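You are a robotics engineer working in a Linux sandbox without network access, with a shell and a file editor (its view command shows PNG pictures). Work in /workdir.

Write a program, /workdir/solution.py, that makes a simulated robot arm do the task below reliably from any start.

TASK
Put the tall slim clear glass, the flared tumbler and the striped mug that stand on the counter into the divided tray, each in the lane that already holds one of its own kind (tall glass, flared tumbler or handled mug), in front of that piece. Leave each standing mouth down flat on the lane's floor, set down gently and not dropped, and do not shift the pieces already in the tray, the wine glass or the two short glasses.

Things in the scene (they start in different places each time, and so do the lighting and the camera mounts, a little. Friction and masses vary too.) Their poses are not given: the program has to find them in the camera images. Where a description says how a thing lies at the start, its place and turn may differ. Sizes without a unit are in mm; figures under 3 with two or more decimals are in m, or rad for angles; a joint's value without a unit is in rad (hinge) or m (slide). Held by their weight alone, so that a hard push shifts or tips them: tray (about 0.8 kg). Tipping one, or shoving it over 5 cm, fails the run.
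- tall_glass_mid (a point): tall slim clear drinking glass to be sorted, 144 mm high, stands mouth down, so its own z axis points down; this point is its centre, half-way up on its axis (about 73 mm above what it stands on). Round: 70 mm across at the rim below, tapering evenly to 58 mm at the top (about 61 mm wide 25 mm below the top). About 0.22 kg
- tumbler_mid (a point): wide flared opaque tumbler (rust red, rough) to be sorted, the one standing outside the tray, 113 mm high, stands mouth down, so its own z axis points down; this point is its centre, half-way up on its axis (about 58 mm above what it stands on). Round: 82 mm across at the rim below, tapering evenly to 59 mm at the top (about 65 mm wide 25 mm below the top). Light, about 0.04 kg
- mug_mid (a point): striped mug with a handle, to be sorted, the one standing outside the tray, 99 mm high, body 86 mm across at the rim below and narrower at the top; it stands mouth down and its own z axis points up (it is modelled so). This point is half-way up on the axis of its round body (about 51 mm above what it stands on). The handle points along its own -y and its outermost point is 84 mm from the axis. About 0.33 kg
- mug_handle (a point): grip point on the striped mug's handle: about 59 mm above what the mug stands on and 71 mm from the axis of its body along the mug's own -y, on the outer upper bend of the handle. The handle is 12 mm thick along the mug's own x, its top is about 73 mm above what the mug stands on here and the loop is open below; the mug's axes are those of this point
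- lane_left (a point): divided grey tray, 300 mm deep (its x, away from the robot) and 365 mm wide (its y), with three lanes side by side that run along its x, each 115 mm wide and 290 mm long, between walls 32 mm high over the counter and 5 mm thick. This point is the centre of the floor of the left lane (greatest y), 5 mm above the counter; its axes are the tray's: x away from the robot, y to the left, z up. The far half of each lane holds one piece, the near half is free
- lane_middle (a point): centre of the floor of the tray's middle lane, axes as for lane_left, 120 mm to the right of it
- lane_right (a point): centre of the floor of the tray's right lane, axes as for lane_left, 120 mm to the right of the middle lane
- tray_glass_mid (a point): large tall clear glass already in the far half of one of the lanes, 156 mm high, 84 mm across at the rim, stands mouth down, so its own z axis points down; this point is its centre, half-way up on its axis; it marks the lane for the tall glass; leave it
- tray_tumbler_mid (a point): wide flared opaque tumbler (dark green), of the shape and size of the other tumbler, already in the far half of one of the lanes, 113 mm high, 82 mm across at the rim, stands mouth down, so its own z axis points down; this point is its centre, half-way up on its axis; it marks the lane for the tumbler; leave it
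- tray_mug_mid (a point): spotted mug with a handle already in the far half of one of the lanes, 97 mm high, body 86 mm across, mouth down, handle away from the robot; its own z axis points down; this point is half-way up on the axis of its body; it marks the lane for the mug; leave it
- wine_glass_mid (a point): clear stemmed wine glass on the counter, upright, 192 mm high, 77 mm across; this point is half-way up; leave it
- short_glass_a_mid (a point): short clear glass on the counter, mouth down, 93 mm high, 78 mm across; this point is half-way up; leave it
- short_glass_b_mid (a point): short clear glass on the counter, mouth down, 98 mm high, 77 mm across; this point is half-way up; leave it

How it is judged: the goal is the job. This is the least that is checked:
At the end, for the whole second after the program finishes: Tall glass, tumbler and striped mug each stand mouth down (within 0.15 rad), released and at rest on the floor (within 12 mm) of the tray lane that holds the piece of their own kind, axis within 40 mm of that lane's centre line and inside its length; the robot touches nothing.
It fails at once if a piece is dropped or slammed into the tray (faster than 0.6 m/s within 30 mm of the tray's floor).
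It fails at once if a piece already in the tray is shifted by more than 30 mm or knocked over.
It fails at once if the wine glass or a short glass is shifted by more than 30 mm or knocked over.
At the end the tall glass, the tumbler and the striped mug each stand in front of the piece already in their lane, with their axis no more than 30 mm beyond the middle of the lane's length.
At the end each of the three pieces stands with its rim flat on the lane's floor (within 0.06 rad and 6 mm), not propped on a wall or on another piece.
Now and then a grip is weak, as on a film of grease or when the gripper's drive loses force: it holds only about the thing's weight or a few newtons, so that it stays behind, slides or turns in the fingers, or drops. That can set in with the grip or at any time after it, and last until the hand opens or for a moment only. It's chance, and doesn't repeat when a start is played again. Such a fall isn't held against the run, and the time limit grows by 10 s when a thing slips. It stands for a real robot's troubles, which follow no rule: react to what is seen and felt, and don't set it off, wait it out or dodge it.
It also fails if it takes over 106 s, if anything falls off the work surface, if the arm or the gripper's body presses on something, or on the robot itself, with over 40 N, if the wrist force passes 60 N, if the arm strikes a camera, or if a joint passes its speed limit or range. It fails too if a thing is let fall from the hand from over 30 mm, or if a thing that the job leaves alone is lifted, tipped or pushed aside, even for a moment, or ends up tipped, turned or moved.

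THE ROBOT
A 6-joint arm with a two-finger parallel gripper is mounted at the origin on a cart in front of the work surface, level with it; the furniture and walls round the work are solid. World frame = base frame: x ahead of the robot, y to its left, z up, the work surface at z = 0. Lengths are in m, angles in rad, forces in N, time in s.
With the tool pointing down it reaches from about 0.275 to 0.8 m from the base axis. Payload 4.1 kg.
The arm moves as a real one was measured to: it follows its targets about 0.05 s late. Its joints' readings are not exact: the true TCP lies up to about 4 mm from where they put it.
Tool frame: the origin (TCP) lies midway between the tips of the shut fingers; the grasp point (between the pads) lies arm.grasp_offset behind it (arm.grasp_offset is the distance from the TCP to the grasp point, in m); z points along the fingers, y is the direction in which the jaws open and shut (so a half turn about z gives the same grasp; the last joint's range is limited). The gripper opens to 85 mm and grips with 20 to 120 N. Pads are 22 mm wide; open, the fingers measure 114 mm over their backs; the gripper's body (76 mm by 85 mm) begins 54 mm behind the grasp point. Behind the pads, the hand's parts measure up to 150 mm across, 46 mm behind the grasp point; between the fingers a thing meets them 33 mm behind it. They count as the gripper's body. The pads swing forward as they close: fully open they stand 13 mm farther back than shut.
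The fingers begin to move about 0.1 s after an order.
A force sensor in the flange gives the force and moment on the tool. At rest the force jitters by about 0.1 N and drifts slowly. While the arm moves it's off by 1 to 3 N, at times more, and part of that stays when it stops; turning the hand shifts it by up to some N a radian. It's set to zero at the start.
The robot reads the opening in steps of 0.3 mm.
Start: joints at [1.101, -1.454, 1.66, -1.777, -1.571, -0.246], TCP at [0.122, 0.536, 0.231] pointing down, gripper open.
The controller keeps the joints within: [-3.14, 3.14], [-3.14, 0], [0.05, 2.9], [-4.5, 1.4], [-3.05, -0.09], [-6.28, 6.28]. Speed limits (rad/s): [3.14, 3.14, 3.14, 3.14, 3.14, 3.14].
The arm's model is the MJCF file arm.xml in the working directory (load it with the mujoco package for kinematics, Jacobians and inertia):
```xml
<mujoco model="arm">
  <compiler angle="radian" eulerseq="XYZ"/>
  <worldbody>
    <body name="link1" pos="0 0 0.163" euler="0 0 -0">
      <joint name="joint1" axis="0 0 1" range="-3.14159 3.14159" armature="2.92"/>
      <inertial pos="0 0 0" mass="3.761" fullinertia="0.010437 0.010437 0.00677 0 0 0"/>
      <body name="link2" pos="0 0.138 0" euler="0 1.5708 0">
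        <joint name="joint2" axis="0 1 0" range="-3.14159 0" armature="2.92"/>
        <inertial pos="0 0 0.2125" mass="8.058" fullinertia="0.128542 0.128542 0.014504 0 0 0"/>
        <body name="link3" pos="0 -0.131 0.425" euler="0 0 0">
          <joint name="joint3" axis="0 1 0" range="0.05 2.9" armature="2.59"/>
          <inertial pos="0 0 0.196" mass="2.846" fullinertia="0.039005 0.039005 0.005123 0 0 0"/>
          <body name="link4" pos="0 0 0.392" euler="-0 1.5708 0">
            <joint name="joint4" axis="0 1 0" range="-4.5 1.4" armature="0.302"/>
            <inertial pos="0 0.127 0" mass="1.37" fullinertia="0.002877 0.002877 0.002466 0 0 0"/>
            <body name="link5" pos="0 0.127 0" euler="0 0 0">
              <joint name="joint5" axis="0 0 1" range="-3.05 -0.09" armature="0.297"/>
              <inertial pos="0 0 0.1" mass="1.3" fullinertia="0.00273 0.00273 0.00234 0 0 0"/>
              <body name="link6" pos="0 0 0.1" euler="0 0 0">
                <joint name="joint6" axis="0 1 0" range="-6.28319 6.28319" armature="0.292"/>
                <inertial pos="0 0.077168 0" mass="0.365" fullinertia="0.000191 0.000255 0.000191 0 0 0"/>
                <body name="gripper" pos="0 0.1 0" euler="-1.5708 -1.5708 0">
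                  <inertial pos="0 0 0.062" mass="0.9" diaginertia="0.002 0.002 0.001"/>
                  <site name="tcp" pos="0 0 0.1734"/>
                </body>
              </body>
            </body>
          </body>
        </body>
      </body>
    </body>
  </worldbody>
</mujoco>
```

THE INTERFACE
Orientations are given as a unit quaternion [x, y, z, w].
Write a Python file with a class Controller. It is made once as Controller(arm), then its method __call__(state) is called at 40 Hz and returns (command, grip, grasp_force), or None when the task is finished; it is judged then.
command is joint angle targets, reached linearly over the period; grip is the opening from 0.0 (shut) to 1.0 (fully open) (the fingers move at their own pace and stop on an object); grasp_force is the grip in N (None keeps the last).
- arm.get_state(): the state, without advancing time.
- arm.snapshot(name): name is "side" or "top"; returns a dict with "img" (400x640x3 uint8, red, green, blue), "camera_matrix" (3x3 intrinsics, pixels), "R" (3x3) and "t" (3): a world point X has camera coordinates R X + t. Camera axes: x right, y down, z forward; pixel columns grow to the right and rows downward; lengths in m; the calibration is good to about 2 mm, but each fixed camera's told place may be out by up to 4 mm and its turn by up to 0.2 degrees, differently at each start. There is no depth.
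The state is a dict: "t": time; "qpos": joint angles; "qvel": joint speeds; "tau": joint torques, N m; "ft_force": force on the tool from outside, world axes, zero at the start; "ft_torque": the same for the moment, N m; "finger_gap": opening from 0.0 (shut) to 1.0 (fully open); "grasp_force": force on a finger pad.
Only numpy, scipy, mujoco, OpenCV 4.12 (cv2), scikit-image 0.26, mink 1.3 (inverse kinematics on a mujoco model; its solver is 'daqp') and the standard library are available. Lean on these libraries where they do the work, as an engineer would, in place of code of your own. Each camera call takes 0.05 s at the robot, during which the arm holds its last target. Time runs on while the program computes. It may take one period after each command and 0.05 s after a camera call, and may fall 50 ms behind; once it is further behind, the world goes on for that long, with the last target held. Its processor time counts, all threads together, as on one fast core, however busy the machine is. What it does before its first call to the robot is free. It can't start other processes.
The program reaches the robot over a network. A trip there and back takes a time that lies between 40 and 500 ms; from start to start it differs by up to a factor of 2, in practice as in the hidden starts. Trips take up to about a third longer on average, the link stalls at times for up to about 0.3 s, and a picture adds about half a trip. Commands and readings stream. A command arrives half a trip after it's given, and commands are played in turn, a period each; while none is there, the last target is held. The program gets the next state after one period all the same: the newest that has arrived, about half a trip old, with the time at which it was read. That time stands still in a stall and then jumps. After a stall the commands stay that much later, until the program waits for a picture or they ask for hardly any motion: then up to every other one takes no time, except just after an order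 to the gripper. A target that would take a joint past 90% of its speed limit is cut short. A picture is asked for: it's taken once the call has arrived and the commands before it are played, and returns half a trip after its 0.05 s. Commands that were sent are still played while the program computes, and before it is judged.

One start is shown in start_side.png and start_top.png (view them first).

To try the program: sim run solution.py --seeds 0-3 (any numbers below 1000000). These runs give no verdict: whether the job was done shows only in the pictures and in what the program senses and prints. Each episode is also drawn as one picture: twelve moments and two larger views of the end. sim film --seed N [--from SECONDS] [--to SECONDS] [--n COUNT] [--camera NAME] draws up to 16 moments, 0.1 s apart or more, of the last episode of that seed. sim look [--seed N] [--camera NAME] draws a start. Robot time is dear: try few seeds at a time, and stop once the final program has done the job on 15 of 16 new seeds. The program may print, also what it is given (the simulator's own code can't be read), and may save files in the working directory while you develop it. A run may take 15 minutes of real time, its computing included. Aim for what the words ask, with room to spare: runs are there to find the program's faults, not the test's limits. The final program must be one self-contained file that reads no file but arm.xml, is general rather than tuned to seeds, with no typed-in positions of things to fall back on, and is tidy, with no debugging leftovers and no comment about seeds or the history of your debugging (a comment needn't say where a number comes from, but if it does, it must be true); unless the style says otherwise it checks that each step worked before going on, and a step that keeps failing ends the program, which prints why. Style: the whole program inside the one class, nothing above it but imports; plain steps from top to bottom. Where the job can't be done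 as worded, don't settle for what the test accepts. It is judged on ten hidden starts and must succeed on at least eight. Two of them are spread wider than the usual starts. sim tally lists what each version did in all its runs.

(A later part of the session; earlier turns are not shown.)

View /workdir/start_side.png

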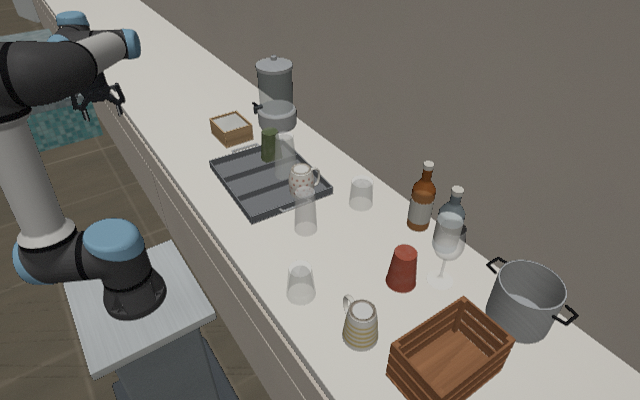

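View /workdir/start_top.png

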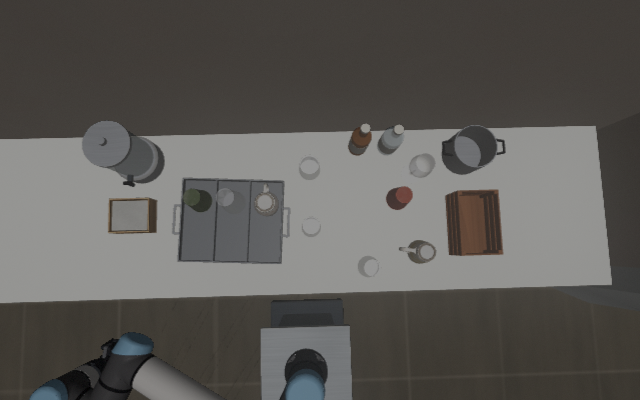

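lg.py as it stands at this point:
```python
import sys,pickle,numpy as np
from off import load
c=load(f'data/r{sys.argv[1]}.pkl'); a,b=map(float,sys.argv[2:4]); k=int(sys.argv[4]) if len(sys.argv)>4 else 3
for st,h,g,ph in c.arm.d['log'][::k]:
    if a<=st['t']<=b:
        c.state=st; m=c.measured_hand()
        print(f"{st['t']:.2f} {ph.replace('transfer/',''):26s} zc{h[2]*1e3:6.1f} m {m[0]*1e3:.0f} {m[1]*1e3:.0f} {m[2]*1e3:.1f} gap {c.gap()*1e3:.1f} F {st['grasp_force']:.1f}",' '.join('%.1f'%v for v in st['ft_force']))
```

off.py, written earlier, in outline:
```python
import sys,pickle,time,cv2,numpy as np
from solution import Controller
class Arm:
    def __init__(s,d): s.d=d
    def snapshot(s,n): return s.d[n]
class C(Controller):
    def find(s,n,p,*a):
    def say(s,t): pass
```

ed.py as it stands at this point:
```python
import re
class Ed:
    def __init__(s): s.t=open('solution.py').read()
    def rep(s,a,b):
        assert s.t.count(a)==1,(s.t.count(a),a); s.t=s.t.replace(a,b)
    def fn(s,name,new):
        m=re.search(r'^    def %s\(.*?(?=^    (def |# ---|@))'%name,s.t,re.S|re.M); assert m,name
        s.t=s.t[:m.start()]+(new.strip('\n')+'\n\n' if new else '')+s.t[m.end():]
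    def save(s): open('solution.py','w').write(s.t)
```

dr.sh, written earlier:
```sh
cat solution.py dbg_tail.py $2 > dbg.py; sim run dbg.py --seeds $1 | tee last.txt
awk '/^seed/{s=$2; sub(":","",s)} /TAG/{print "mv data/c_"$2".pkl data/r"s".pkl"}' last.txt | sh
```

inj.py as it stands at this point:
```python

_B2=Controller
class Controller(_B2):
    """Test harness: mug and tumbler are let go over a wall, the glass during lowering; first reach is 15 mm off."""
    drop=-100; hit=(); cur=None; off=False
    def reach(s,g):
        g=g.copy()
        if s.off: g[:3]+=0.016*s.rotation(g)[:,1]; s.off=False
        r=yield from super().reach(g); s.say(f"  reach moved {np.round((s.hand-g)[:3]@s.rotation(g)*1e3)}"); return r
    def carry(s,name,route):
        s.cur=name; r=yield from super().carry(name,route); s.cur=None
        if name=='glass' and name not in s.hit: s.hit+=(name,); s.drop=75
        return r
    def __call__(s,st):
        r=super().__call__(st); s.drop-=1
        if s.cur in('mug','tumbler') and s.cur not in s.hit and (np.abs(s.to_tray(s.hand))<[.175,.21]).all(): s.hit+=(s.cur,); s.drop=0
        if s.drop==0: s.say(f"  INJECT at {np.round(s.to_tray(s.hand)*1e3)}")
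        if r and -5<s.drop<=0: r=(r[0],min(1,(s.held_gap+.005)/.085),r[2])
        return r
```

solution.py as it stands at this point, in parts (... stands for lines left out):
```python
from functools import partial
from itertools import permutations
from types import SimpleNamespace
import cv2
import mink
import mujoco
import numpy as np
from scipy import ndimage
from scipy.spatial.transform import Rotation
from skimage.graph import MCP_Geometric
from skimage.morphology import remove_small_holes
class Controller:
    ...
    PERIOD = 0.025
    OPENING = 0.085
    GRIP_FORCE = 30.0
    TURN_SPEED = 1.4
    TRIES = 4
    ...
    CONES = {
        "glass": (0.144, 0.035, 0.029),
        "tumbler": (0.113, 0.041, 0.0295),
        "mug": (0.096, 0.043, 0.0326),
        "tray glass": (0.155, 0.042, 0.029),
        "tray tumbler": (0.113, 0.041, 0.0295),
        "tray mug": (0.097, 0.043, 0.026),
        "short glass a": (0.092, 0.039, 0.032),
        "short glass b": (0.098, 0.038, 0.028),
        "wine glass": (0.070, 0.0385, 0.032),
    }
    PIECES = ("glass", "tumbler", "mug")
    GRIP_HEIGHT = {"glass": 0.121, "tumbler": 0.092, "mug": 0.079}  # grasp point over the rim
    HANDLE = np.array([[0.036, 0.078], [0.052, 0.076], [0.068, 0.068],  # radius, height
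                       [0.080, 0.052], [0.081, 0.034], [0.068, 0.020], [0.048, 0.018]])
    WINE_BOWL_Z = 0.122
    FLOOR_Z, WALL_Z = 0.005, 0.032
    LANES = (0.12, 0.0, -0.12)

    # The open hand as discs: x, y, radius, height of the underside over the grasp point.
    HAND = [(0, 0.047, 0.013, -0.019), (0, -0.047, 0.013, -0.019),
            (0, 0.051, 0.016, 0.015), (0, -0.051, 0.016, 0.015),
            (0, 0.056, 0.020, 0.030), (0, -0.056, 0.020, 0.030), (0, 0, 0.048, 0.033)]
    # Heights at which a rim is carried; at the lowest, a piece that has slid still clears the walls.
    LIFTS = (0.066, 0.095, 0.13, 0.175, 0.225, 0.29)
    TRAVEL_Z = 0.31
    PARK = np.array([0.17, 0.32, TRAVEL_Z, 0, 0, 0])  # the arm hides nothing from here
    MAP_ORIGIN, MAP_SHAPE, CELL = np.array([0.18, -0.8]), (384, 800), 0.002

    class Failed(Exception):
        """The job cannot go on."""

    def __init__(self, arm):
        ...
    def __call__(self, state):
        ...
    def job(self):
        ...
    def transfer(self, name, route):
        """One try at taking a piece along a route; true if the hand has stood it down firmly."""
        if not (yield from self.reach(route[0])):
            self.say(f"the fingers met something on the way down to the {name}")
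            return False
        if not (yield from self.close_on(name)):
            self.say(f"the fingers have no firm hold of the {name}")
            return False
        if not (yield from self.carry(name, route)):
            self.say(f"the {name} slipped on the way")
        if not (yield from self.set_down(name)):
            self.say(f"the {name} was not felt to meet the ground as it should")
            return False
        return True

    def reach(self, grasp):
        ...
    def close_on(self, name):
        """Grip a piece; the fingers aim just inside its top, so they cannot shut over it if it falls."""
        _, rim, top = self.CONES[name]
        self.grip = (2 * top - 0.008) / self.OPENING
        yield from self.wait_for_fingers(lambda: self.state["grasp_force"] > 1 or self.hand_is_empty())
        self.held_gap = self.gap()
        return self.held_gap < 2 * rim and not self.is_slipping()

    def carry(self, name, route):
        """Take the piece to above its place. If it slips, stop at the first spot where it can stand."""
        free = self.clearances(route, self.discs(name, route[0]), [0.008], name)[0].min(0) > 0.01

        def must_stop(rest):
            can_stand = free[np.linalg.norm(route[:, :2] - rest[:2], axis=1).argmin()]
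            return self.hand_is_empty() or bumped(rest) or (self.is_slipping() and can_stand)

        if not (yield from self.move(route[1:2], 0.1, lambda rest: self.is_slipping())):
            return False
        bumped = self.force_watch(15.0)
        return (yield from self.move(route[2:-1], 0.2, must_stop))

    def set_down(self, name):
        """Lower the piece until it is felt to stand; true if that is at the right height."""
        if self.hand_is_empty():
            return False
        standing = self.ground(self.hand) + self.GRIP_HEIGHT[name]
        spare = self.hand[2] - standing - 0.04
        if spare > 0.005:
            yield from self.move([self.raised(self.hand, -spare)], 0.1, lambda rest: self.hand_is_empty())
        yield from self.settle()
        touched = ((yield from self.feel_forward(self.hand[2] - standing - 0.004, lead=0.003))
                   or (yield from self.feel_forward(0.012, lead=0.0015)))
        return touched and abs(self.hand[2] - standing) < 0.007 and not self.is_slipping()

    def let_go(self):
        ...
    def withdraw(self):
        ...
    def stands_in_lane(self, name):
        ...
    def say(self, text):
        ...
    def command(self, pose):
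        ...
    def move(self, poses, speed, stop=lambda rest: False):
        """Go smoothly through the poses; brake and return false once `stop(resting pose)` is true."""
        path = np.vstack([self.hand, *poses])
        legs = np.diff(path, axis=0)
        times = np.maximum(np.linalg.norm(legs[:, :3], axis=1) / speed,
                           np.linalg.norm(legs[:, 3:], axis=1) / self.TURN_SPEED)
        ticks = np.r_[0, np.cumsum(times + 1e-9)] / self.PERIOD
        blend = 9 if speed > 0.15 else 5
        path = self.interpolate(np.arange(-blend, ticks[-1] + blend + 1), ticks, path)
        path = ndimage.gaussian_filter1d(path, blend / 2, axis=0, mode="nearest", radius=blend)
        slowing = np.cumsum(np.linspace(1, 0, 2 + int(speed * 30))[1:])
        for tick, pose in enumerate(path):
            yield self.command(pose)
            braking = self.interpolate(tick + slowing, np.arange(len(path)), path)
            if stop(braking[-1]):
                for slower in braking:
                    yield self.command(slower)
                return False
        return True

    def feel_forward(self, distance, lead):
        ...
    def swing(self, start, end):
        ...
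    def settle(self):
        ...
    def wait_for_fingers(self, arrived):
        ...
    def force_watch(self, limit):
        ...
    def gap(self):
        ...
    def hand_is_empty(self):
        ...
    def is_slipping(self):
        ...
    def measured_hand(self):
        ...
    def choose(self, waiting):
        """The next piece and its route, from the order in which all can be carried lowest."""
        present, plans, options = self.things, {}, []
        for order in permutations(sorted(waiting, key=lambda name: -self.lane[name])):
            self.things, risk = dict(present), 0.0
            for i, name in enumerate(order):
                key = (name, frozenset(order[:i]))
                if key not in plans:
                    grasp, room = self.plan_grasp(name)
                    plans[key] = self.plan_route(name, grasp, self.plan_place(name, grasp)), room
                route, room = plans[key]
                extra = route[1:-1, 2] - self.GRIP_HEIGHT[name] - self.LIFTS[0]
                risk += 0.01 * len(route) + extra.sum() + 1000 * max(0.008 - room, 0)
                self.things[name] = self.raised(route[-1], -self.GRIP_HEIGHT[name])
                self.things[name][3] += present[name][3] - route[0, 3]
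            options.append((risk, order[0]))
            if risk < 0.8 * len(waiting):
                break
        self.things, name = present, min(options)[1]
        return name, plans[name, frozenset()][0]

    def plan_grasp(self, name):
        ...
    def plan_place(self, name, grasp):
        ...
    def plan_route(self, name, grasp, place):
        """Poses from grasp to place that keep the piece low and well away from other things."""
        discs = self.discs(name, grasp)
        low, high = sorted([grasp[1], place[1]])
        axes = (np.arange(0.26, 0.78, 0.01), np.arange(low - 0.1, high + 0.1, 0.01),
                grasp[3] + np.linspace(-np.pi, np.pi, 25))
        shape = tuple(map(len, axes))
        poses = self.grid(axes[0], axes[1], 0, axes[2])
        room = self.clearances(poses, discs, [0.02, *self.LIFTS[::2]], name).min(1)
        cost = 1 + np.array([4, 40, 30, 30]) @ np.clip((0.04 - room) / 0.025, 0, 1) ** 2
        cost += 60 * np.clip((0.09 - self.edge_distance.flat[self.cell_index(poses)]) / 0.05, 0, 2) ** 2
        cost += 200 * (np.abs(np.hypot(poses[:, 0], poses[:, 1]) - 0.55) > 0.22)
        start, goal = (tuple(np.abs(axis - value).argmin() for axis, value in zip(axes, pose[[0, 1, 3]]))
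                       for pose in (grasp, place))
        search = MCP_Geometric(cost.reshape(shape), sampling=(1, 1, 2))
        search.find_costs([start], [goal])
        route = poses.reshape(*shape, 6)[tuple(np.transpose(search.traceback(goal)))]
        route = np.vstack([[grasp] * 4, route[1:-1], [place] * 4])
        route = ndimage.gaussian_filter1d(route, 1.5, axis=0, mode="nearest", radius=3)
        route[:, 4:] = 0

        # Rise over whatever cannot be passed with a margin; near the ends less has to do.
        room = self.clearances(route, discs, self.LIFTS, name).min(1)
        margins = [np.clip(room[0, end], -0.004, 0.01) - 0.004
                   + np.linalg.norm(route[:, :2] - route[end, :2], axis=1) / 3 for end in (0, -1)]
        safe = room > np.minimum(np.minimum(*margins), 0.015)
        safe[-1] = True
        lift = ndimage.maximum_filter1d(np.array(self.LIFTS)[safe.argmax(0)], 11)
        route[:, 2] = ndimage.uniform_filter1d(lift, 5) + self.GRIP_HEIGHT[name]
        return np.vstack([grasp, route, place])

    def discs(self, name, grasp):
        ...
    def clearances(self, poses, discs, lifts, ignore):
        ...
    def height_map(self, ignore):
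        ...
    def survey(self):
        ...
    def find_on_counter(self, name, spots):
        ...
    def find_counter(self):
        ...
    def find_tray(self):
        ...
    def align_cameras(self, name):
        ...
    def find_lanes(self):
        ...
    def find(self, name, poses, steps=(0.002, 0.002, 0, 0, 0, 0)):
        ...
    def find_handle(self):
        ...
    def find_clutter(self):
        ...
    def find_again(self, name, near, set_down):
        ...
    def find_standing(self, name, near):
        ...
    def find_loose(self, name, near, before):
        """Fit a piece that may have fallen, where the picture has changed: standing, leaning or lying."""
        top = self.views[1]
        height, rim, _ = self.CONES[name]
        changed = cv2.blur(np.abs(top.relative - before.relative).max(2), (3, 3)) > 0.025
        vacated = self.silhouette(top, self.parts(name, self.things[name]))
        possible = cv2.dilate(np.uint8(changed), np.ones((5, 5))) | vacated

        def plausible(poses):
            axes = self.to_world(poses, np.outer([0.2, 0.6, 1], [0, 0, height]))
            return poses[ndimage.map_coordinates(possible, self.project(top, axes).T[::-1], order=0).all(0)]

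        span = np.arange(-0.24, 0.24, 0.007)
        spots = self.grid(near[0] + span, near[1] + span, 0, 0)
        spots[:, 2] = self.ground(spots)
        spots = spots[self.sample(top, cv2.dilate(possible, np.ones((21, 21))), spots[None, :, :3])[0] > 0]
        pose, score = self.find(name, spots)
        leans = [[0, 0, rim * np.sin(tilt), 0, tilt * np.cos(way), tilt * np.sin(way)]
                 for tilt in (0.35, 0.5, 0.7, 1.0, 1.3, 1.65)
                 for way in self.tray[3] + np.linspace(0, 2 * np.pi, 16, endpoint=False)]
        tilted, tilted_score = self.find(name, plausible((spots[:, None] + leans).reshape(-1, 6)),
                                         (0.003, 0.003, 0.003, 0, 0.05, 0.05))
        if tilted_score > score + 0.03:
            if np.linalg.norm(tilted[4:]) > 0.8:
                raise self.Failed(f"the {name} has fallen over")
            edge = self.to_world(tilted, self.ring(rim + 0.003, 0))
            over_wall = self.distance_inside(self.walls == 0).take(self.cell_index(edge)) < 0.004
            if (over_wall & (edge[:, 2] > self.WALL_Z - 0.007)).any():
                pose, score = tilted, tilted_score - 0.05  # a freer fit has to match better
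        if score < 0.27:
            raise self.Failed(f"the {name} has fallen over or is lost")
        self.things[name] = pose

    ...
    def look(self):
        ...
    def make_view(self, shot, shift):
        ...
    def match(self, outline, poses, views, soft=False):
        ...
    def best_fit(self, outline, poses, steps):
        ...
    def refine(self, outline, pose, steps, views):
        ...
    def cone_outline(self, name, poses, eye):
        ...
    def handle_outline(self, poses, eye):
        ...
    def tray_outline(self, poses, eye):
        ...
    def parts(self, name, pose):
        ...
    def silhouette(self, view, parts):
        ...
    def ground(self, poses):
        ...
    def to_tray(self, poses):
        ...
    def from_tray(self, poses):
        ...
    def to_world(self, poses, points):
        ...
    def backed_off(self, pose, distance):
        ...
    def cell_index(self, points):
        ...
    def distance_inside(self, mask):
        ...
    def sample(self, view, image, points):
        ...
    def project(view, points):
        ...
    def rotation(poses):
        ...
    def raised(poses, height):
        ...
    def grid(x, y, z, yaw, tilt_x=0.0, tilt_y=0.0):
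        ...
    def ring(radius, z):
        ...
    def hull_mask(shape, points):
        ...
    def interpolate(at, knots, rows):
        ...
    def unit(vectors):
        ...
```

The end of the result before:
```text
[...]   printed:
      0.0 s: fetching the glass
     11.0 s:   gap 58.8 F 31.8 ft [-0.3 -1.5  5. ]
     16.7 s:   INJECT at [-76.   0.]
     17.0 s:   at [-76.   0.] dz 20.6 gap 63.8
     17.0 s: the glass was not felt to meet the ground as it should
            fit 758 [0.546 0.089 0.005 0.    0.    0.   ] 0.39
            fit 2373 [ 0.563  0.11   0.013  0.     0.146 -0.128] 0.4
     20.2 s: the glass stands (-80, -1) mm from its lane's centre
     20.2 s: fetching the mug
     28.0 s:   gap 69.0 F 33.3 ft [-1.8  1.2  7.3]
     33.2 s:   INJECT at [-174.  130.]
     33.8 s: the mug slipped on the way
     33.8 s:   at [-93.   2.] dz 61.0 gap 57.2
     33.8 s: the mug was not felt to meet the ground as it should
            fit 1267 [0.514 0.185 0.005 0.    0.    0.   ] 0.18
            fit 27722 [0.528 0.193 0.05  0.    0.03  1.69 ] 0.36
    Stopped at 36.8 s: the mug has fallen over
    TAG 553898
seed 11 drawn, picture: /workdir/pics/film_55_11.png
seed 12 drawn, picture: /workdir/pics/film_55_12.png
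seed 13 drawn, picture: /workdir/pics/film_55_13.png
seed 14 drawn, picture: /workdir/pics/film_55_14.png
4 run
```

```bash
cd /workdir; cat > inj.py <<'E'

_B2=Controller
class Controller(_B2):
    """Test harness: each piece is let go once at full speed over the open counter."""
    drop=-100; hit=(); cur=None
    def carry(s,name,route):
        s.cur=name; s.p0=route[0]; r=yield from super().carry(name,route); s.cur=None
        return r
    def __call__(s,st):
        r=super().__call__(st); s.drop-=1
        if s.cur and s.cur not in s.hit and len(s.hit)<2 and s.to_tray(s.p0)[1]<-.39 and np.linalg.norm((s.hand-s.p0)[:2])>.04: s.hit+=(s.cur,); s.drop=0
        if s.drop==0: s.say(f"  INJECT at {np.round(s.to_tray(s.hand)*1e3)}")
        if r and -7<s.drop<=0: r=(r[0],min(1,(s.held_gap+.005)/.085),r[2])
        return r
E
sh dr.sh 29-30 inj.py | grep -v "fit \|  gap"; sh dr.sh 20 inj.py | grep -v "fit \|  gap"
```

```text
seed 29: stopped at 56.73 s: the force at the wrist passed 60 N (56.73 s, 6.54 s of it while the program computed)
  peaks (forces smoothed over 0.04 s; joint_speed as a share of its limit): {'wrist_N': 61.21, 'joint_speed': 0.53}
  printed:
      0.0 s: fetching the tumbler
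     11.9 s:   INJECT at [ 145. -476.]
     12.3 s: the tumbler slipped on the way
     12.7 s:   at [ 103. -553.] dz 64.2 gap 50.9
     12.7 s: the tumbler was not felt to meet the ground as it should
     16.3 s: the tumbler stands (129, -568) mm from its lane's centre
     16.3 s: fetching the tumbler
     32.6 s:   at [-84.   0.] dz 0.5 gap 61.9
     35.4 s: the tumbler stands (-87, 2) mm from its lane's centre
     35.4 s: fetching the mug
     44.2 s:   INJECT at [   1. -637.]
     44.6 s: the mug slipped on the way
     45.0 s:   at [  17. -581.] dz 64.2 gap 57.2
     45.0 s: the mug was not felt to meet the ground as it should
     48.8 s: the mug stands (191, -419) mm from its lane's centre
     48.8 s: fetching the mug
seed 30: ran (36.25 s, 4.29 s of it while the program computed)
  peaks (forces smoothed over 0.04 s; joint_speed as a share of its limit): {'wrist_N': 17.0, 'joint_speed': 0.36}
  printed:
      0.0 s: fetching the tumbler
     18.0 s:   at [-48.   0.] dz 0.8 gap 62.1
     21.1 s: the tumbler stands (-49, 1) mm from its lane's centre
     21.1 s: fetching the glass
     29.4 s:   INJECT at [ -70. -413.]
     29.9 s: the glass slipped on the way
     30.2 s:   at [-103. -477.] dz 65.1 gap 50.1
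     30.2 s: the glass was not felt to meet the ground as it should
    Stopped at 33.7 s: the glass has fallen over
    TAG 978545
seed 29 drawn, picture: /workdir/pics/film_57_29.png
seed 30 drawn, picture: /workdir/pics/film_57_30.png
2 run
seed 20: ran (18.32 s, 2.92 s of it while the program computed)
  peaks (forces smoothed over 0.04 s; joint_speed as a share of its limit): {'wrist_N': 10.01, 'joint_speed': 0.33}
  printed:
      0.0 s: fetching the mug
     11.3 s:   INJECT at [  87. -370.]
     11.7 s: the mug slipped on the way
     12.0 s:   at [  46. -428.] dz 65.1 gap 57.2
     12.0 s: the mug was not felt to meet the ground as it should
    Stopped at 15.6 s: the mug has fallen over or is lost
    TAG 816178
seed 20 drawn, picture: /workdir/pics/film_58_20.png
1 run
```

```bash
cd /workdir; sim film --seed 29 --from 44.4 --to 45.5 --n 12; sim film --seed 30 --from 29.6 --to 30.7 --n 12;  sim film --seed 20 --from 11.5 --to 12.6 --n 12; python - <<'E'
import cv2,numpy as np
R=[]
for f in ('part_4_29','part_5_30','part_6_20'):
    a=cv2.imread(f'pics/{f}.png'); h,w=a.shape[0]//3,a.shape[1]//4
    T=[cv2.resize(a[i*h:(i+1)*h,j*w:(j+1)*w][int(.3*h):int(.87*h),int(.36*w):int(.79*w)],(320,320),interpolation=cv2.INTER_CUBIC) for i in range(3) for j in range(4)]
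    R+=[np.hstack(T[:6]),np.hstack(T[6:])]
cv2.imwrite('pics/t.png',np.vstack(R))
E
python lg.py 30 29.6 30.1 1
```

View /workdir/pics/t.png

```text
picture: /workdir/pics/part_4_29.png
picture: /workdir/pics/part_5_30.png
picture: /workdir/pics/part_6_20.png
29.62 carry/carry/move           zc 187.0 m 520 -254 186.7 gap 58.3 F 32.9 1.4 -0.5 -2.9
29.64 carry/carry/move           zc 187.0 m 516 -251 186.7 gap 58.3 F 32.9 2.2 -0.4 -1.8
29.67 carry/carry/move           zc 187.0 m 513 -247 186.7 gap 58.3 F 32.9 1.9 -0.5 -2.0
29.69 carry/carry/move           zc 187.0 m 510 -243 186.7 gap 58.8 F 17.6 0.6 -0.5 -2.0
29.72 carry/carry/move           zc 187.0 m 507 -239 186.7 gap 61.9 F 0.0 1.3 -0.3 -0.6
29.74 carry/carry/move           zc 187.0 m 505 -235 186.9 gap 63.0 F 0.0 1.9 -0.1 -0.4
29.77 carry/carry/move           zc 187.0 m 502 -231 186.9 gap 63.2 F 0.0 1.4 0.3 -0.1
29.78 carry/carry/move           zc 187.0 m 500 -228 187.0 gap 63.2 F 0.0 1.4 0.4 -0.1
29.81 carry/carry/move           zc 187.0 m 498 -224 187.0 gap 63.2 F 0.0 1.4 0.1 -0.4
29.82 carry/carry/move           zc 187.0 m 496 -221 187.0 gap 63.2 F 0.0 1.4 -0.2 -0.2
29.86 carry/carry/move           zc 187.0 m 493 -215 187.0 gap 63.2 F 0.0 1.0 -0.4 -0.1
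29.88 set_down/set_down/move     zc 187.0 m 491 -211 187.0 gap 60.8 F 0.0 1.5 0.1 -0.3
29.92 set_down/set_down/move     zc 186.9 m 488 -205 187.0 gap 56.4 F 0.0 0.9 1.0 0.2
29.94 set_down/set_down/move     zc 186.8 m 486 -202 187.1 gap 52.6 F 0.0 0.6 0.1 0.1
29.97 set_down/set_down/move     zc 186.5 m 485 -199 187.1 gap 50.4 F 0.0 1.5 1.0 0.3
29.99 set_down/set_down/move     zc 186.2 m 483 -197 187.1 gap 50.1 F 0.0 0.9 1.1 0.1
30.02 set_down/set_down/move     zc 186.1 m 483 -196 187.1 gap 50.1 F 0.0 0.6 1.2 -0.4
30.04 set_down/set_down/move     zc 186.1 m 482 -195 187.2 gap 50.1 F 0.0 0.8 1.3 -0.5
30.07 set_down/set_down/settle   zc 186.1 m 482 -194 187.2 gap 50.1 F 0.0 1.2 0.6 -0.3
30.09 set_down/set_down/settle   zc 186.1 m 482 -194 187.2 gap 50.1 F 0.0 1.5 0.3 -0.3
```

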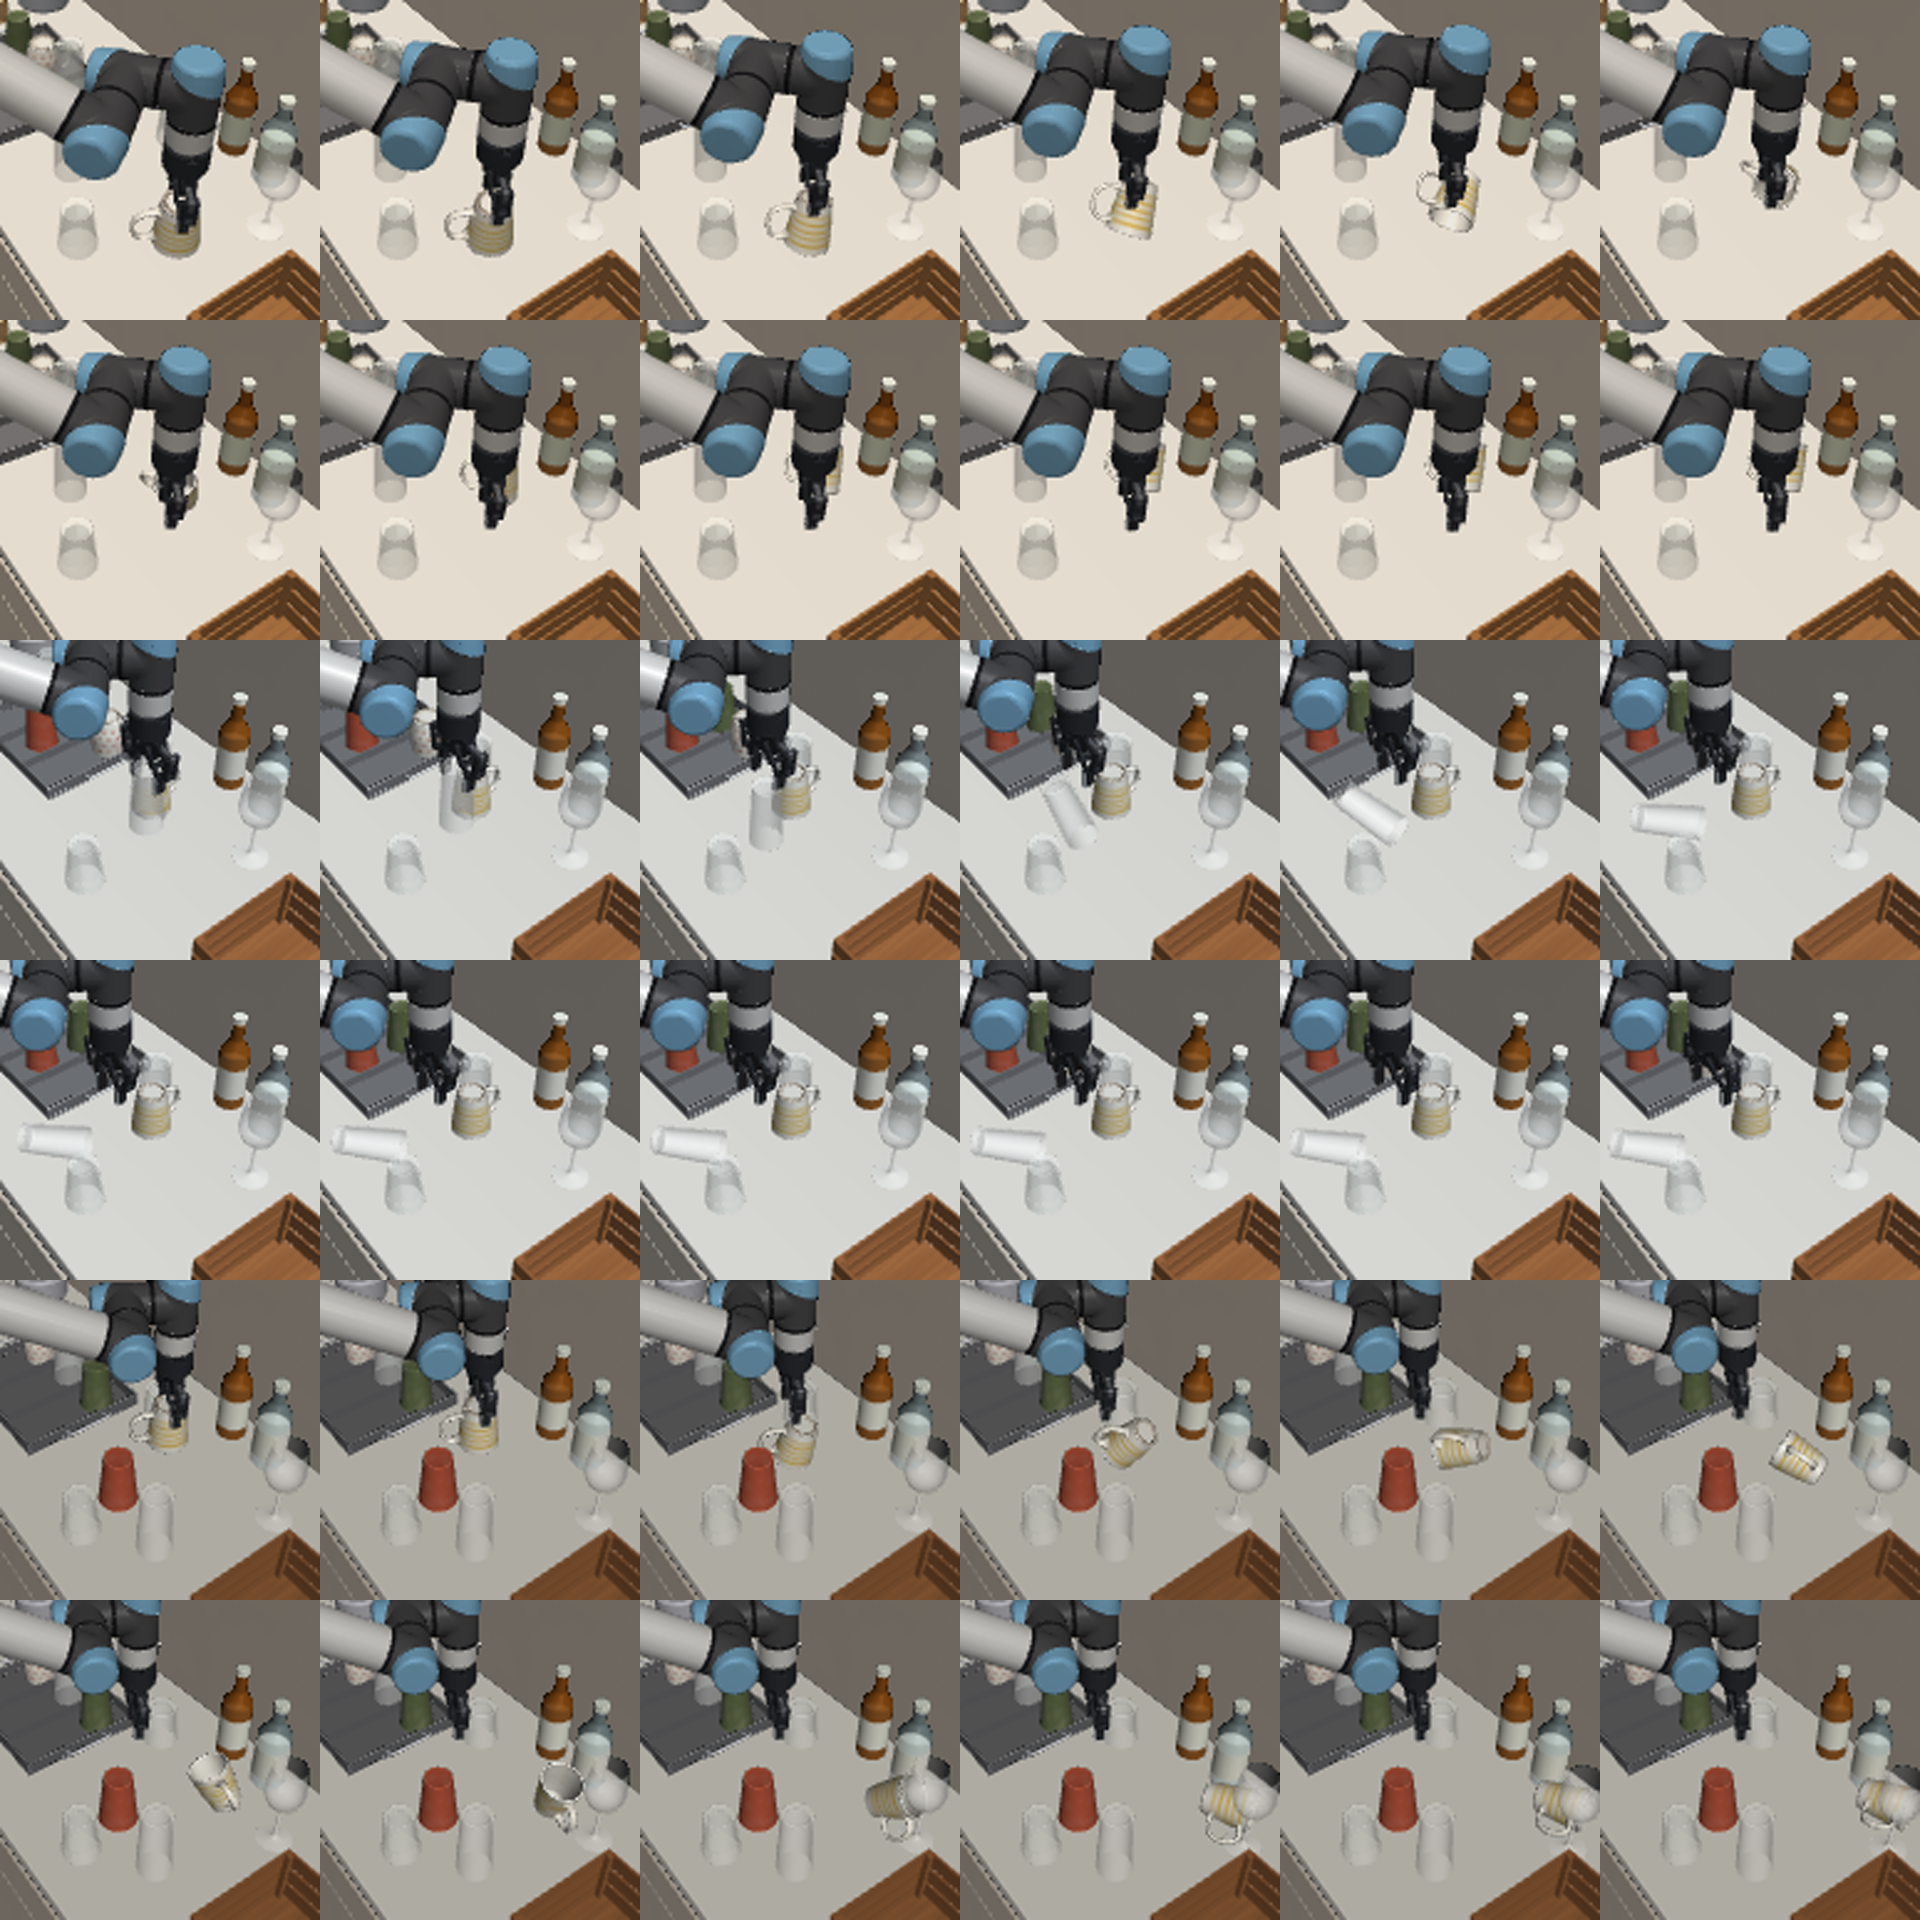

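```bash
cd /workdir; cat > hh.py <<'E'
from off import *
S=0;Y=np.arange(.195,.225,.001);Z=np.arange(.01,.05,.001)
for s in (0,1,2,5,21,24,28,31):
    c=load(f'data/s{s}.pkl'); c.survey(); A=[]
    for sg in (1,-1):
        P=c.to_world(c.tray,np.array([[x,sg*y,z] for y in Y for z in Z for x in np.linspace(-.04,.04,15)])).reshape(-1,15,3)
        A.append(1-c.sample(c.views[1],c.views[1].relative,P).mean((1,2)))
        if sg<0: A.append(np.clip(1-c.sample(c.views[0],c.views[0].relative,P).mean((1,2)),0,.2))
    S=np.sum(A,0); i=S.argmax(); print(s,Y[i//len(Z)].round(3),Z[i%len(Z)].round(3))
E
python hh.py
cat > e8.py <<'E'
from ed import Ed
e=Ed()
e.rep('''    # Heights at which a rim is carried; at the lowest, a piece that has slid still clears the walls.
    LIFTS = (0.066, 0.095, 0.13, 0.175, 0.225, 0.29)
''','''    # Heights at which a rim may be carried. The lowest that fits is used: the pieces topple if they fall.
    LIFTS = (0.010, 0.043, 0.085, 0.125, 0.175, 0.225, 0.29)
''')
e.fn('carry','''
    def carry(self, name, route):
        """Take the piece to above its place; stop and return false if it slips or bumps."""
        if not (yield from self.move(route[1:2], 0.06, lambda: self.is_slipping(name))):
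            return False
        yield from self.settle()
        bumped = self.force_watch(12.0)
        return (yield from self.move(route[2:-1], 0.12, lambda: self.is_slipping(name) or bumped()))

    def get_off_walls(self, name, route):
        """Take a slipping piece along its route to the nearest spot where it can stand."""
        route = route[1:-1]
        free = self.clearances(route, self.discs(name, route[0]), [0.008], name)[0].min(0) > 0.01
        free[-1] = True
        here = np.linalg.norm(route[:, :2] - self.hand[:2], axis=1).argmin()
        there = min(np.flatnonzero(free), key=lambda i: abs(i - here))
        if here not in (0, there) and not self.hand_is_empty():
            step = np.sign(there - here)
            way = np.vstack([self.hand, route[np.arange(here, there, step) + step]])
            # A grip that is firm again makes up for the height that the piece has lost.
            yield from self.move(self.raised(way, 0.015 * self.grip_is_firm()), 0.06, self.hand_is_empty)
''')
e.rep('''slipped on the way")
''','''slipped on the way")
            yield from self.get_off_walls(name, route)
''')
e.fn('is_slipping','''
    def grip_is_firm(self):
        return self.state["grasp_force"] > self.GRIP_FORCE / 2

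    def is_slipping(self, name):
        """The grip has lost its force, or has narrowed because the tapered piece slid down 5 mm."""
        height, rim, top = self.CONES[name]
        return not self.grip_is_firm() or self.held_gap - self.gap() > 0.005 * 2 * (rim - top) / height
''')
e.t=e.t.replace("self.is_slipping()","self.is_slipping(name)").replace("lambda rest: self.hand_is_empty()","self.hand_is_empty").replace("lambda rest:","lambda:")
e.rep("once `stop(resting pose)` is true","once `stop` comes true")
e.rep('''            braking = self.interpolate(tick + slowing, np.arange(len(path)), path)
            if stop(braking[-1]):
                for slower in braking:
''','''            if stop():
                for slower in self.interpolate(tick + slowing, np.arange(len(path)), path):
''')
e.rep("< 0.007 and not self.is_slipping(name)","< 0.006 and self.grip_is_firm()")
e.rep("[0.02, *self.LIFTS[::2]]","[self.LIFTS[0], *self.LIFTS[1::2]]")
e.rep("self.GRIP_HEIGHT[name] - self.LIFTS[0]","self.GRIP_HEIGHT[name] - self.LIFTS[1]")
e.rep("extra.sum()","extra.clip(0).sum()")
e.rep("np.clip(room[0, end]","np.clip(room[1, end]")
e.rep('''        safe[-1] = True
''','''        safe[0] &= (room[0] > 0.01) & (self.ground(route) == 0) & (not grasp[4:].any())
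        safe[-1] = True
''')
e.rep("safe.argmax(0)], 11)","safe.argmax(0)], 7)")
e.rep('''        tilted, tilted_score = self.find(''','''        leans.append([0, 0, height, 0, np.pi, 0])
        tilted, tilted_score = self.find(''')
e.rep("standing, leaning or lying.","standing, leaning or over.")
e.save()
E
python e8.py
cat > inj.py <<'E'

_B2=Controller
class Controller(_B2):
    """Test harness: the grip on two pieces goes slack at full speed over the open counter."""
    drop=-1000; hit=(); cur=None
    def carry(s,name,route):
        s.cur=name; s.p0=route[0]; r=yield from super().carry(name,route); s.cur=None
        return r
    def __call__(s,st):
        r=super().__call__(st); s.drop-=1
        if s.cur and s.cur not in s.hit and len(s.hit)<2 and s.to_tray(s.p0)[1]<-.39 and np.linalg.norm((s.hand-s.p0)[:2])>.04: s.hit+=(s.cur,); s.drop=0
        if s.drop==0: s.say(f"  INJECT at {np.round(s.to_tray(s.hand)*1e3)}")
        if s.grip==1: s.drop=-1000
        if r and -900<s.drop<=0: r=(r[0],min(1,(s.held_gap+.003)/.085) if s.drop>-5 else (s.held_gap+.0005)/.085,r[2])
        return r
E
sh dr.sh 29-30 inj.py | grep -v "fit "; sh dr.sh 20 inj.py | grep -v "fit "
```

```text
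0 0.203 0.031
1 0.202 0.039
2 0.203 0.037
5 0.202 0.037
21 0.203 0.037
24 0.204 0.035
28 0.203 0.03
31 0.202 0.033
seed 29: ran (87.55 s, 6.62 s of it while the program computed)
  peaks (forces smoothed over 0.04 s; joint_speed as a share of its limit): {'wrist_N': 18.55, 'joint_speed': 0.5}
  printed:
      0.0 s: fetching the tumbler
     10.4 s:   gap 61.9 F 33.1 ft [-0.1 -4.3  5.4]
     11.4 s:   INJECT at [ 146. -476.]
     11.8 s: the tumbler slipped on the way
     13.2 s:   at [ 123. -575.] dz 0.3 gap 62.4
     13.2 s: the tumbler was not felt to meet the ground as it should
     17.0 s: the tumbler stands (133, -566) mm from its lane's centre
     17.0 s: fetching the tumbler
     24.7 s:   gap 62.1 F 32.5 ft [-0.4 -3.4  6.3]
     34.3 s:   at [-84.  -0.] dz 0.7 gap 61.9
     37.2 s: the tumbler stands (-88, 2) mm from its lane's centre
     37.2 s: fetching the mug
     44.3 s:   gap 69.2 F 31.2 ft [-4.9 -6.1 12.4]
     45.3 s:   INJECT at [   1. -640.]
     45.7 s: the mug slipped on the way
     46.3 s:   at [   3. -609.] dz 5.6 gap 69.8
     46.3 s: the mug was not felt to meet the ground as it should
     50.2 s: the mug stands (11, -607) mm from its lane's centre
     50.2 s: fetching the mug
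     58.0 s:   gap 69.2 F 31.0 ft [-5.3 -6.2 12.6]
     68.0 s:   at [-48.  -0.] dz 1.3 gap 69.0
     70.8 s: the mug stands (-49, 1) mm from its lane's centre
     70.8 s: fetching the glass
     76.6 s:   gap 59.1 F 31.4 ft [-0.2 -6.5  7.2]
     82.7 s:   at [-76.  -0.] dz 0.7 gap 58.8
     85.5 s: the glass stands (-76, 1) mm from its lane's centre
     85.5 s: all three pieces stand in their lanes
    TAG 687479
seed 30: ran (75.17 s, 5.73 s of it while the program computed)
  peaks (forces smoothed over 0.04 s; joint_speed as a share of its limit): {'wrist_N': 18.3, 'joint_speed': 0.47}
  printed:
      0.0 s: fetching the tumbler
     10.5 s:   gap 62.1 F 30.9 ft [-0.6  1.3  8.7]
     19.5 s:   at [-48.   0.] dz 0.9 gap 62.1
     22.6 s: the tumbler stands (-49, 1) mm from its lane's centre
     22.6 s: fetching the glass
     29.5 s:   gap 58.3 F 33.6 ft [2.3 0.3 4.9]
     30.6 s:   INJECT at [ -69. -415.]
     30.9 s: the glass slipped on the way
     31.5 s:   at [ -89. -508.] dz 8.1 gap 58.8
     31.5 s: the glass was not felt to meet the ground as it should
     35.1 s: the glass stands (-84, -509) mm from its lane's centre
     35.1 s: fetching the glass
     43.0 s:   gap 58.0 F 32.0 ft [ 1.  -0.5  4.1]
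     53.4 s:   at [-60.   0.] dz 0.8 gap 58.0
     56.3 s: the glass stands (-65, -4) mm from its lane's centre
     56.3 s: fetching the mug
     63.0 s:   gap 69.2 F 31.6 ft [-0.2  0.8 10.1]
     69.9 s:   at [-88.  -2.] dz 0.9 gap 69.0
     73.1 s: the mug stands (-92, -2) mm from its lane's centre
     73.1 s: all three pieces stand in their lanes
    TAG 978545
seed 29 drawn, picture: /workdir/pics/film_60_29.png
seed 30 drawn, picture: /workdir/pics/film_60_30.png
2 run
seed 20: ran (92.77 s, 5.55 s of it while the program computed)
  peaks (forces smoothed over 0.04 s; joint_speed as a share of its limit): {'wrist_N': 27.74, 'joint_speed': 0.44}
  printed:
      0.0 s: fetching the mug
     10.0 s:   gap 69.2 F 33.1 ft [ 1.8 -2.3  7.7]
     11.1 s:   INJECT at [  90. -372.]
     11.5 s: the mug slipped on the way
     12.7 s:   at [  69. -461.] dz 4.1 gap 69.8
     12.7 s: the mug was not felt to meet the ground as it should
     16.4 s: the mug stands (80, -464) mm from its lane's centre
     16.4 s: fetching the mug
     25.0 s:   gap 69.2 F 32.1 ft [ 1.8 -3.9  8.6]
     34.1 s:   at [-44.  -0.] dz 0.8 gap 69.2
     37.3 s: the mug stands (-45, -2) mm from its lane's centre
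     37.3 s: fetching the glass
     45.1 s:   gap 58.8 F 32.5 ft [3.6 0.2 5.8]
     46.2 s:   INJECT at [ -32. -529.]
     46.6 s: the glass slipped on the way
     47.1 s:   at [   1. -514.] dz 11.1 gap 59.4
     47.1 s: the glass was not felt to meet the ground as it should
     51.0 s: the glass stands (-16, -520) mm from its lane's centre
     51.0 s: fetching the glass
     59.2 s:   gap 58.8 F 32.9 ft [3.7 0.2 5.1]
     69.5 s:   at [-86.  -0.] dz 0.0 gap 58.8
     72.4 s: the glass stands (-90, -3) mm from its lane's centre
     72.4 s: fetching the tumbler
     79.5 s:   gap 62.4 F 30.9 ft [ 2.2 -0.4  9.1]
     87.4 s:   at [-54.   0.] dz 0.8 gap 62.4
     90.6 s: the tumbler stands (-56, -4) mm from its lane's centre
     90.6 s: all three pieces stand in their lanes
    TAG 816178
seed 20 drawn, picture: /workdir/pics/film_61_20.png
1 run
```

```bash
cd /workdir; cat > hh.py <<'E'
from off import *
X=np.arange(-.08,.08,.0002);Z=np.arange(.07,-.01,-.0002);A=[[],[]]
for s in (1,21,24,28,31,32,33,37,38,39,42,43):
    c=load(f'data/s{s}.pkl'); c.survey(); v=c.views[0]
    tr=c.refine(c.tray_outline,c.tray,(.002,.002,0,.005,0,0),[v])[0]
    for k,y in enumerate((-.203,.203)):
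        P=c.to_world(tr,np.stack(np.broadcast_arrays(X[None],y,Z[:,None]),-1).reshape(-1,3)).reshape(len(Z),len(X),3)
        A[k].append(c.sample(v,c.arm.d['side']['img'],P))
im=np.hstack([np.uint8(np.median(a,0)) for a in A])
for z in (20,30,40,50):
    r=int((70-z)*5); cv2.line(im,(0,r),(1600,r),(255,0,0)); cv2.putText(im,str(z),(0,r),0,.6,(255,0,0))
cv2.imwrite('pics/t.png',im[...,::-1])
E
python hh.py
```

View /workdir/pics/t.png

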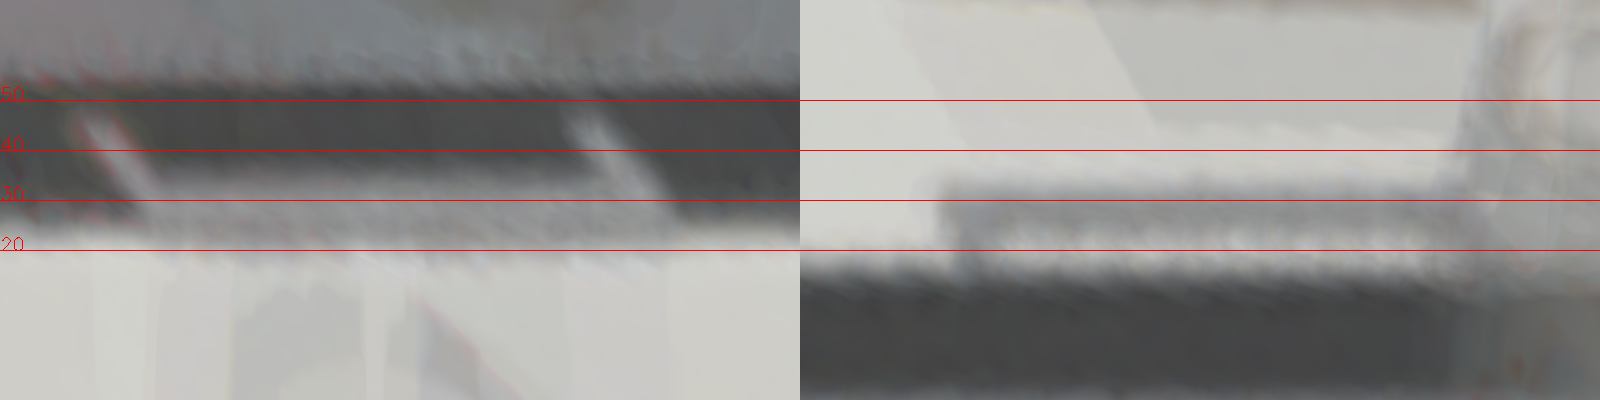

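```bash
cd /workdir; python - <<'E'
t=open('inj.py').read()
t=t.replace("s.to_tray(s.p0)[1]<-.39 and np.linalg.norm((s.hand-s.p0)[:2])>.04","(np.abs(s.to_tray(s.hand))<[.175,.21]).all()")
t=t.replace("-900<s.drop<=0","(-4 if len(s.hit)==1 else -900)<s.drop<=0").replace("at full speed over the open counter","over a wall, first for a moment, then for good")
open('inj2.py','w').write(t)
E
sh dr.sh 11-14 inj2.py | grep -v "  gap"
```

```text
seed 11: ran (77.93 s, 6.74 s of it while the program computed)
  peaks (forces smoothed over 0.04 s; joint_speed as a share of its limit): {'wrist_N': 34.48, 'joint_speed': 0.43}
  printed:
      0.0 s: fetching the tumbler
     10.7 s: the tumbler slipped on the way
     12.6 s:   at [ 134. -621.] dz -10.9 gap 66.8
     12.6 s: the tumbler was not felt to meet the ground as it should
            fit 720 [ 0.593 -0.244  0.     0.     0.     0.   ] 0.7
            fit 7554 [ 0.594 -0.243  0.007  0.     0.104 -0.099] 0.45
     16.5 s: the tumbler stands (134, -617) mm from its lane's centre
     16.5 s: fetching the tumbler
     29.2 s:   INJECT at [ -96. -208.]
     29.6 s: the tumbler slipped on the way
     33.6 s:   at [ -97. -357.] dz 12.7 gap 60.2
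     33.6 s: the tumbler was not felt to meet the ground as it should
            fit 762 [0.383 0.036 0.    0.    0.    0.   ] 0.66
            fit 7100 [ 0.386  0.043  0.004  0.     0.152 -0.063] 0.43
     36.6 s: the tumbler stands (-100, -357) mm from its lane's centre
     36.6 s: fetching the tumbler
     51.8 s:   at [-80.   0.] dz 1.3 gap 62.4
            fit 49 [0.435 0.394 0.005 0.    0.    0.   ] 0.56
     54.8 s: the tumbler stands (-81, 4) mm from its lane's centre
     54.8 s: fetching the mug
     67.1 s:   INJECT at [-105. -207.]
     67.7 s: the mug slipped on the way
     72.2 s:   at [-108. -242.] dz 13.5 gap 69.8
     72.2 s: the mug was not felt to meet the ground as it should
            fit 903 [ 0.308 -0.038  0.     0.     0.     0.   ] 0.17
            fit 15321 [0.361 0.017 0.042 0.    1.593 0.021] 0.35
    Stopped at 75.1 s: the mug has fallen over
    TAG 059592
seed 12: ran (58.25 s, 5.68 s of it while the program computed)
  peaks (forces smoothed over 0.04 s; joint_speed as a share of its limit): {'wrist_N': 24.68, 'joint_speed': 0.62}
  printed:
      0.0 s: fetching the glass
     11.4 s:   INJECT at [ -44. -209.]
     11.8 s: the glass slipped on the way
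     14.9 s:   at [ -50. -245.] dz 12.4 gap 58.6
     14.9 s: the glass was not felt to meet the ground as it should
            fit 1141 [0.46  0.155 0.005 0.    0.    0.   ] 0.41
            fit 4949 [ 0.47   0.178  0.01   0.     0.164 -0.063] 0.43
     17.8 s: the glass stands (-49, -249) mm from its lane's centre
     17.8 s: fetching the glass
     31.1 s:   at [-84.   0.] dz 0.8 gap 59.1
            fit 49 [0.442 0.405 0.005 0.    0.    0.   ] 0.28
     34.0 s: the glass stands (-84, -1) mm from its lane's centre
     34.0 s: fetching the mug
     45.3 s:   INJECT at [ -53. -210.]
     45.6 s: the mug slipped on the way
     52.5 s:   at [ -50. -263.] dz -8.0 gap 69.8
     52.5 s: the mug was not felt to meet the ground as it should
            fit 1337 [ 0.366 -0.015  0.     0.     0.     0.   ] 0.26
            fit 17118 [ 0.372  0.036  0.045  0.     1.736 -0.165] 0.49
    Stopped at 55.5 s: the mug has fallen over
    TAG 419218
seed 13: ran (43.95 s, 6.51 s of it while the program computed)
  peaks (forces smoothed over 0.04 s; joint_speed as a share of its limit): {'wrist_N': 28.28, 'joint_speed': 0.35}
  printed:
      0.0 s: fetching the glass
     17.2 s:   INJECT at [-172.  117.]
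     17.8 s: the glass slipped on the way
     21.4 s:   at [-98.   1.] dz 12.3 gap 58.6
     21.4 s: the glass was not felt to meet the ground as it should
            fit 645 [0.514 0.289 0.005 0.    0.    0.   ] 0.35
            fit 3090 [ 0.522  0.327  0.019  0.     0.28  -0.068] 0.34
     24.4 s: the glass stands (-104, -1) mm from its lane's centre
     24.4 s: fetching the mug
     33.9 s:   INJECT at [ -61. -208.]
     34.3 s: the mug slipped on the way
     37.1 s:   at [-51.  -3.] dz 21.0 gap 69.8
     37.1 s: the mug was not felt to meet the ground as it should
            fit 3289 [0.548 0.022 0.005 0.    0.    0.   ] 0.26
            fit 51387 [ 0.542  0.004  0.043  0.    -1.664  0.531] 0.35
    Stopped at 40.4 s: the mug has fallen over
    TAG 753164
seed 14: ran (22.9 s, 4.58 s of it while the program computed)
  peaks (forces smoothed over 0.04 s; joint_speed as a share of its limit): {'wrist_N': 14.6, 'joint_speed': 0.32}
  printed:
      0.0 s: fetching the glass
     15.1 s:   INJECT at [-174.    4.]
     15.5 s: the glass slipped on the way
     17.1 s:   at [-97.  -2.] dz 34.1 gap 57.8
     17.1 s: the glass was not felt to meet the ground as it should
            fit 1325 [0.748 0.13  0.005 0.    0.    0.   ] 0.12
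            fit 13686 [ 0.514  0.071  0.032  0.    -0.011  1.57 ] 0.34
    Stopped at 20.2 s: the glass has fallen over
    TAG 553898
seed 11 drawn, picture: /workdir/pics/film_65_11.png
seed 12 drawn, picture: /workdir/pics/film_65_12.png
seed 13 drawn, picture: /workdir/pics/film_65_13.png
seed 14 drawn, picture: /workdir/pics/film_65_14.png
4 run
```

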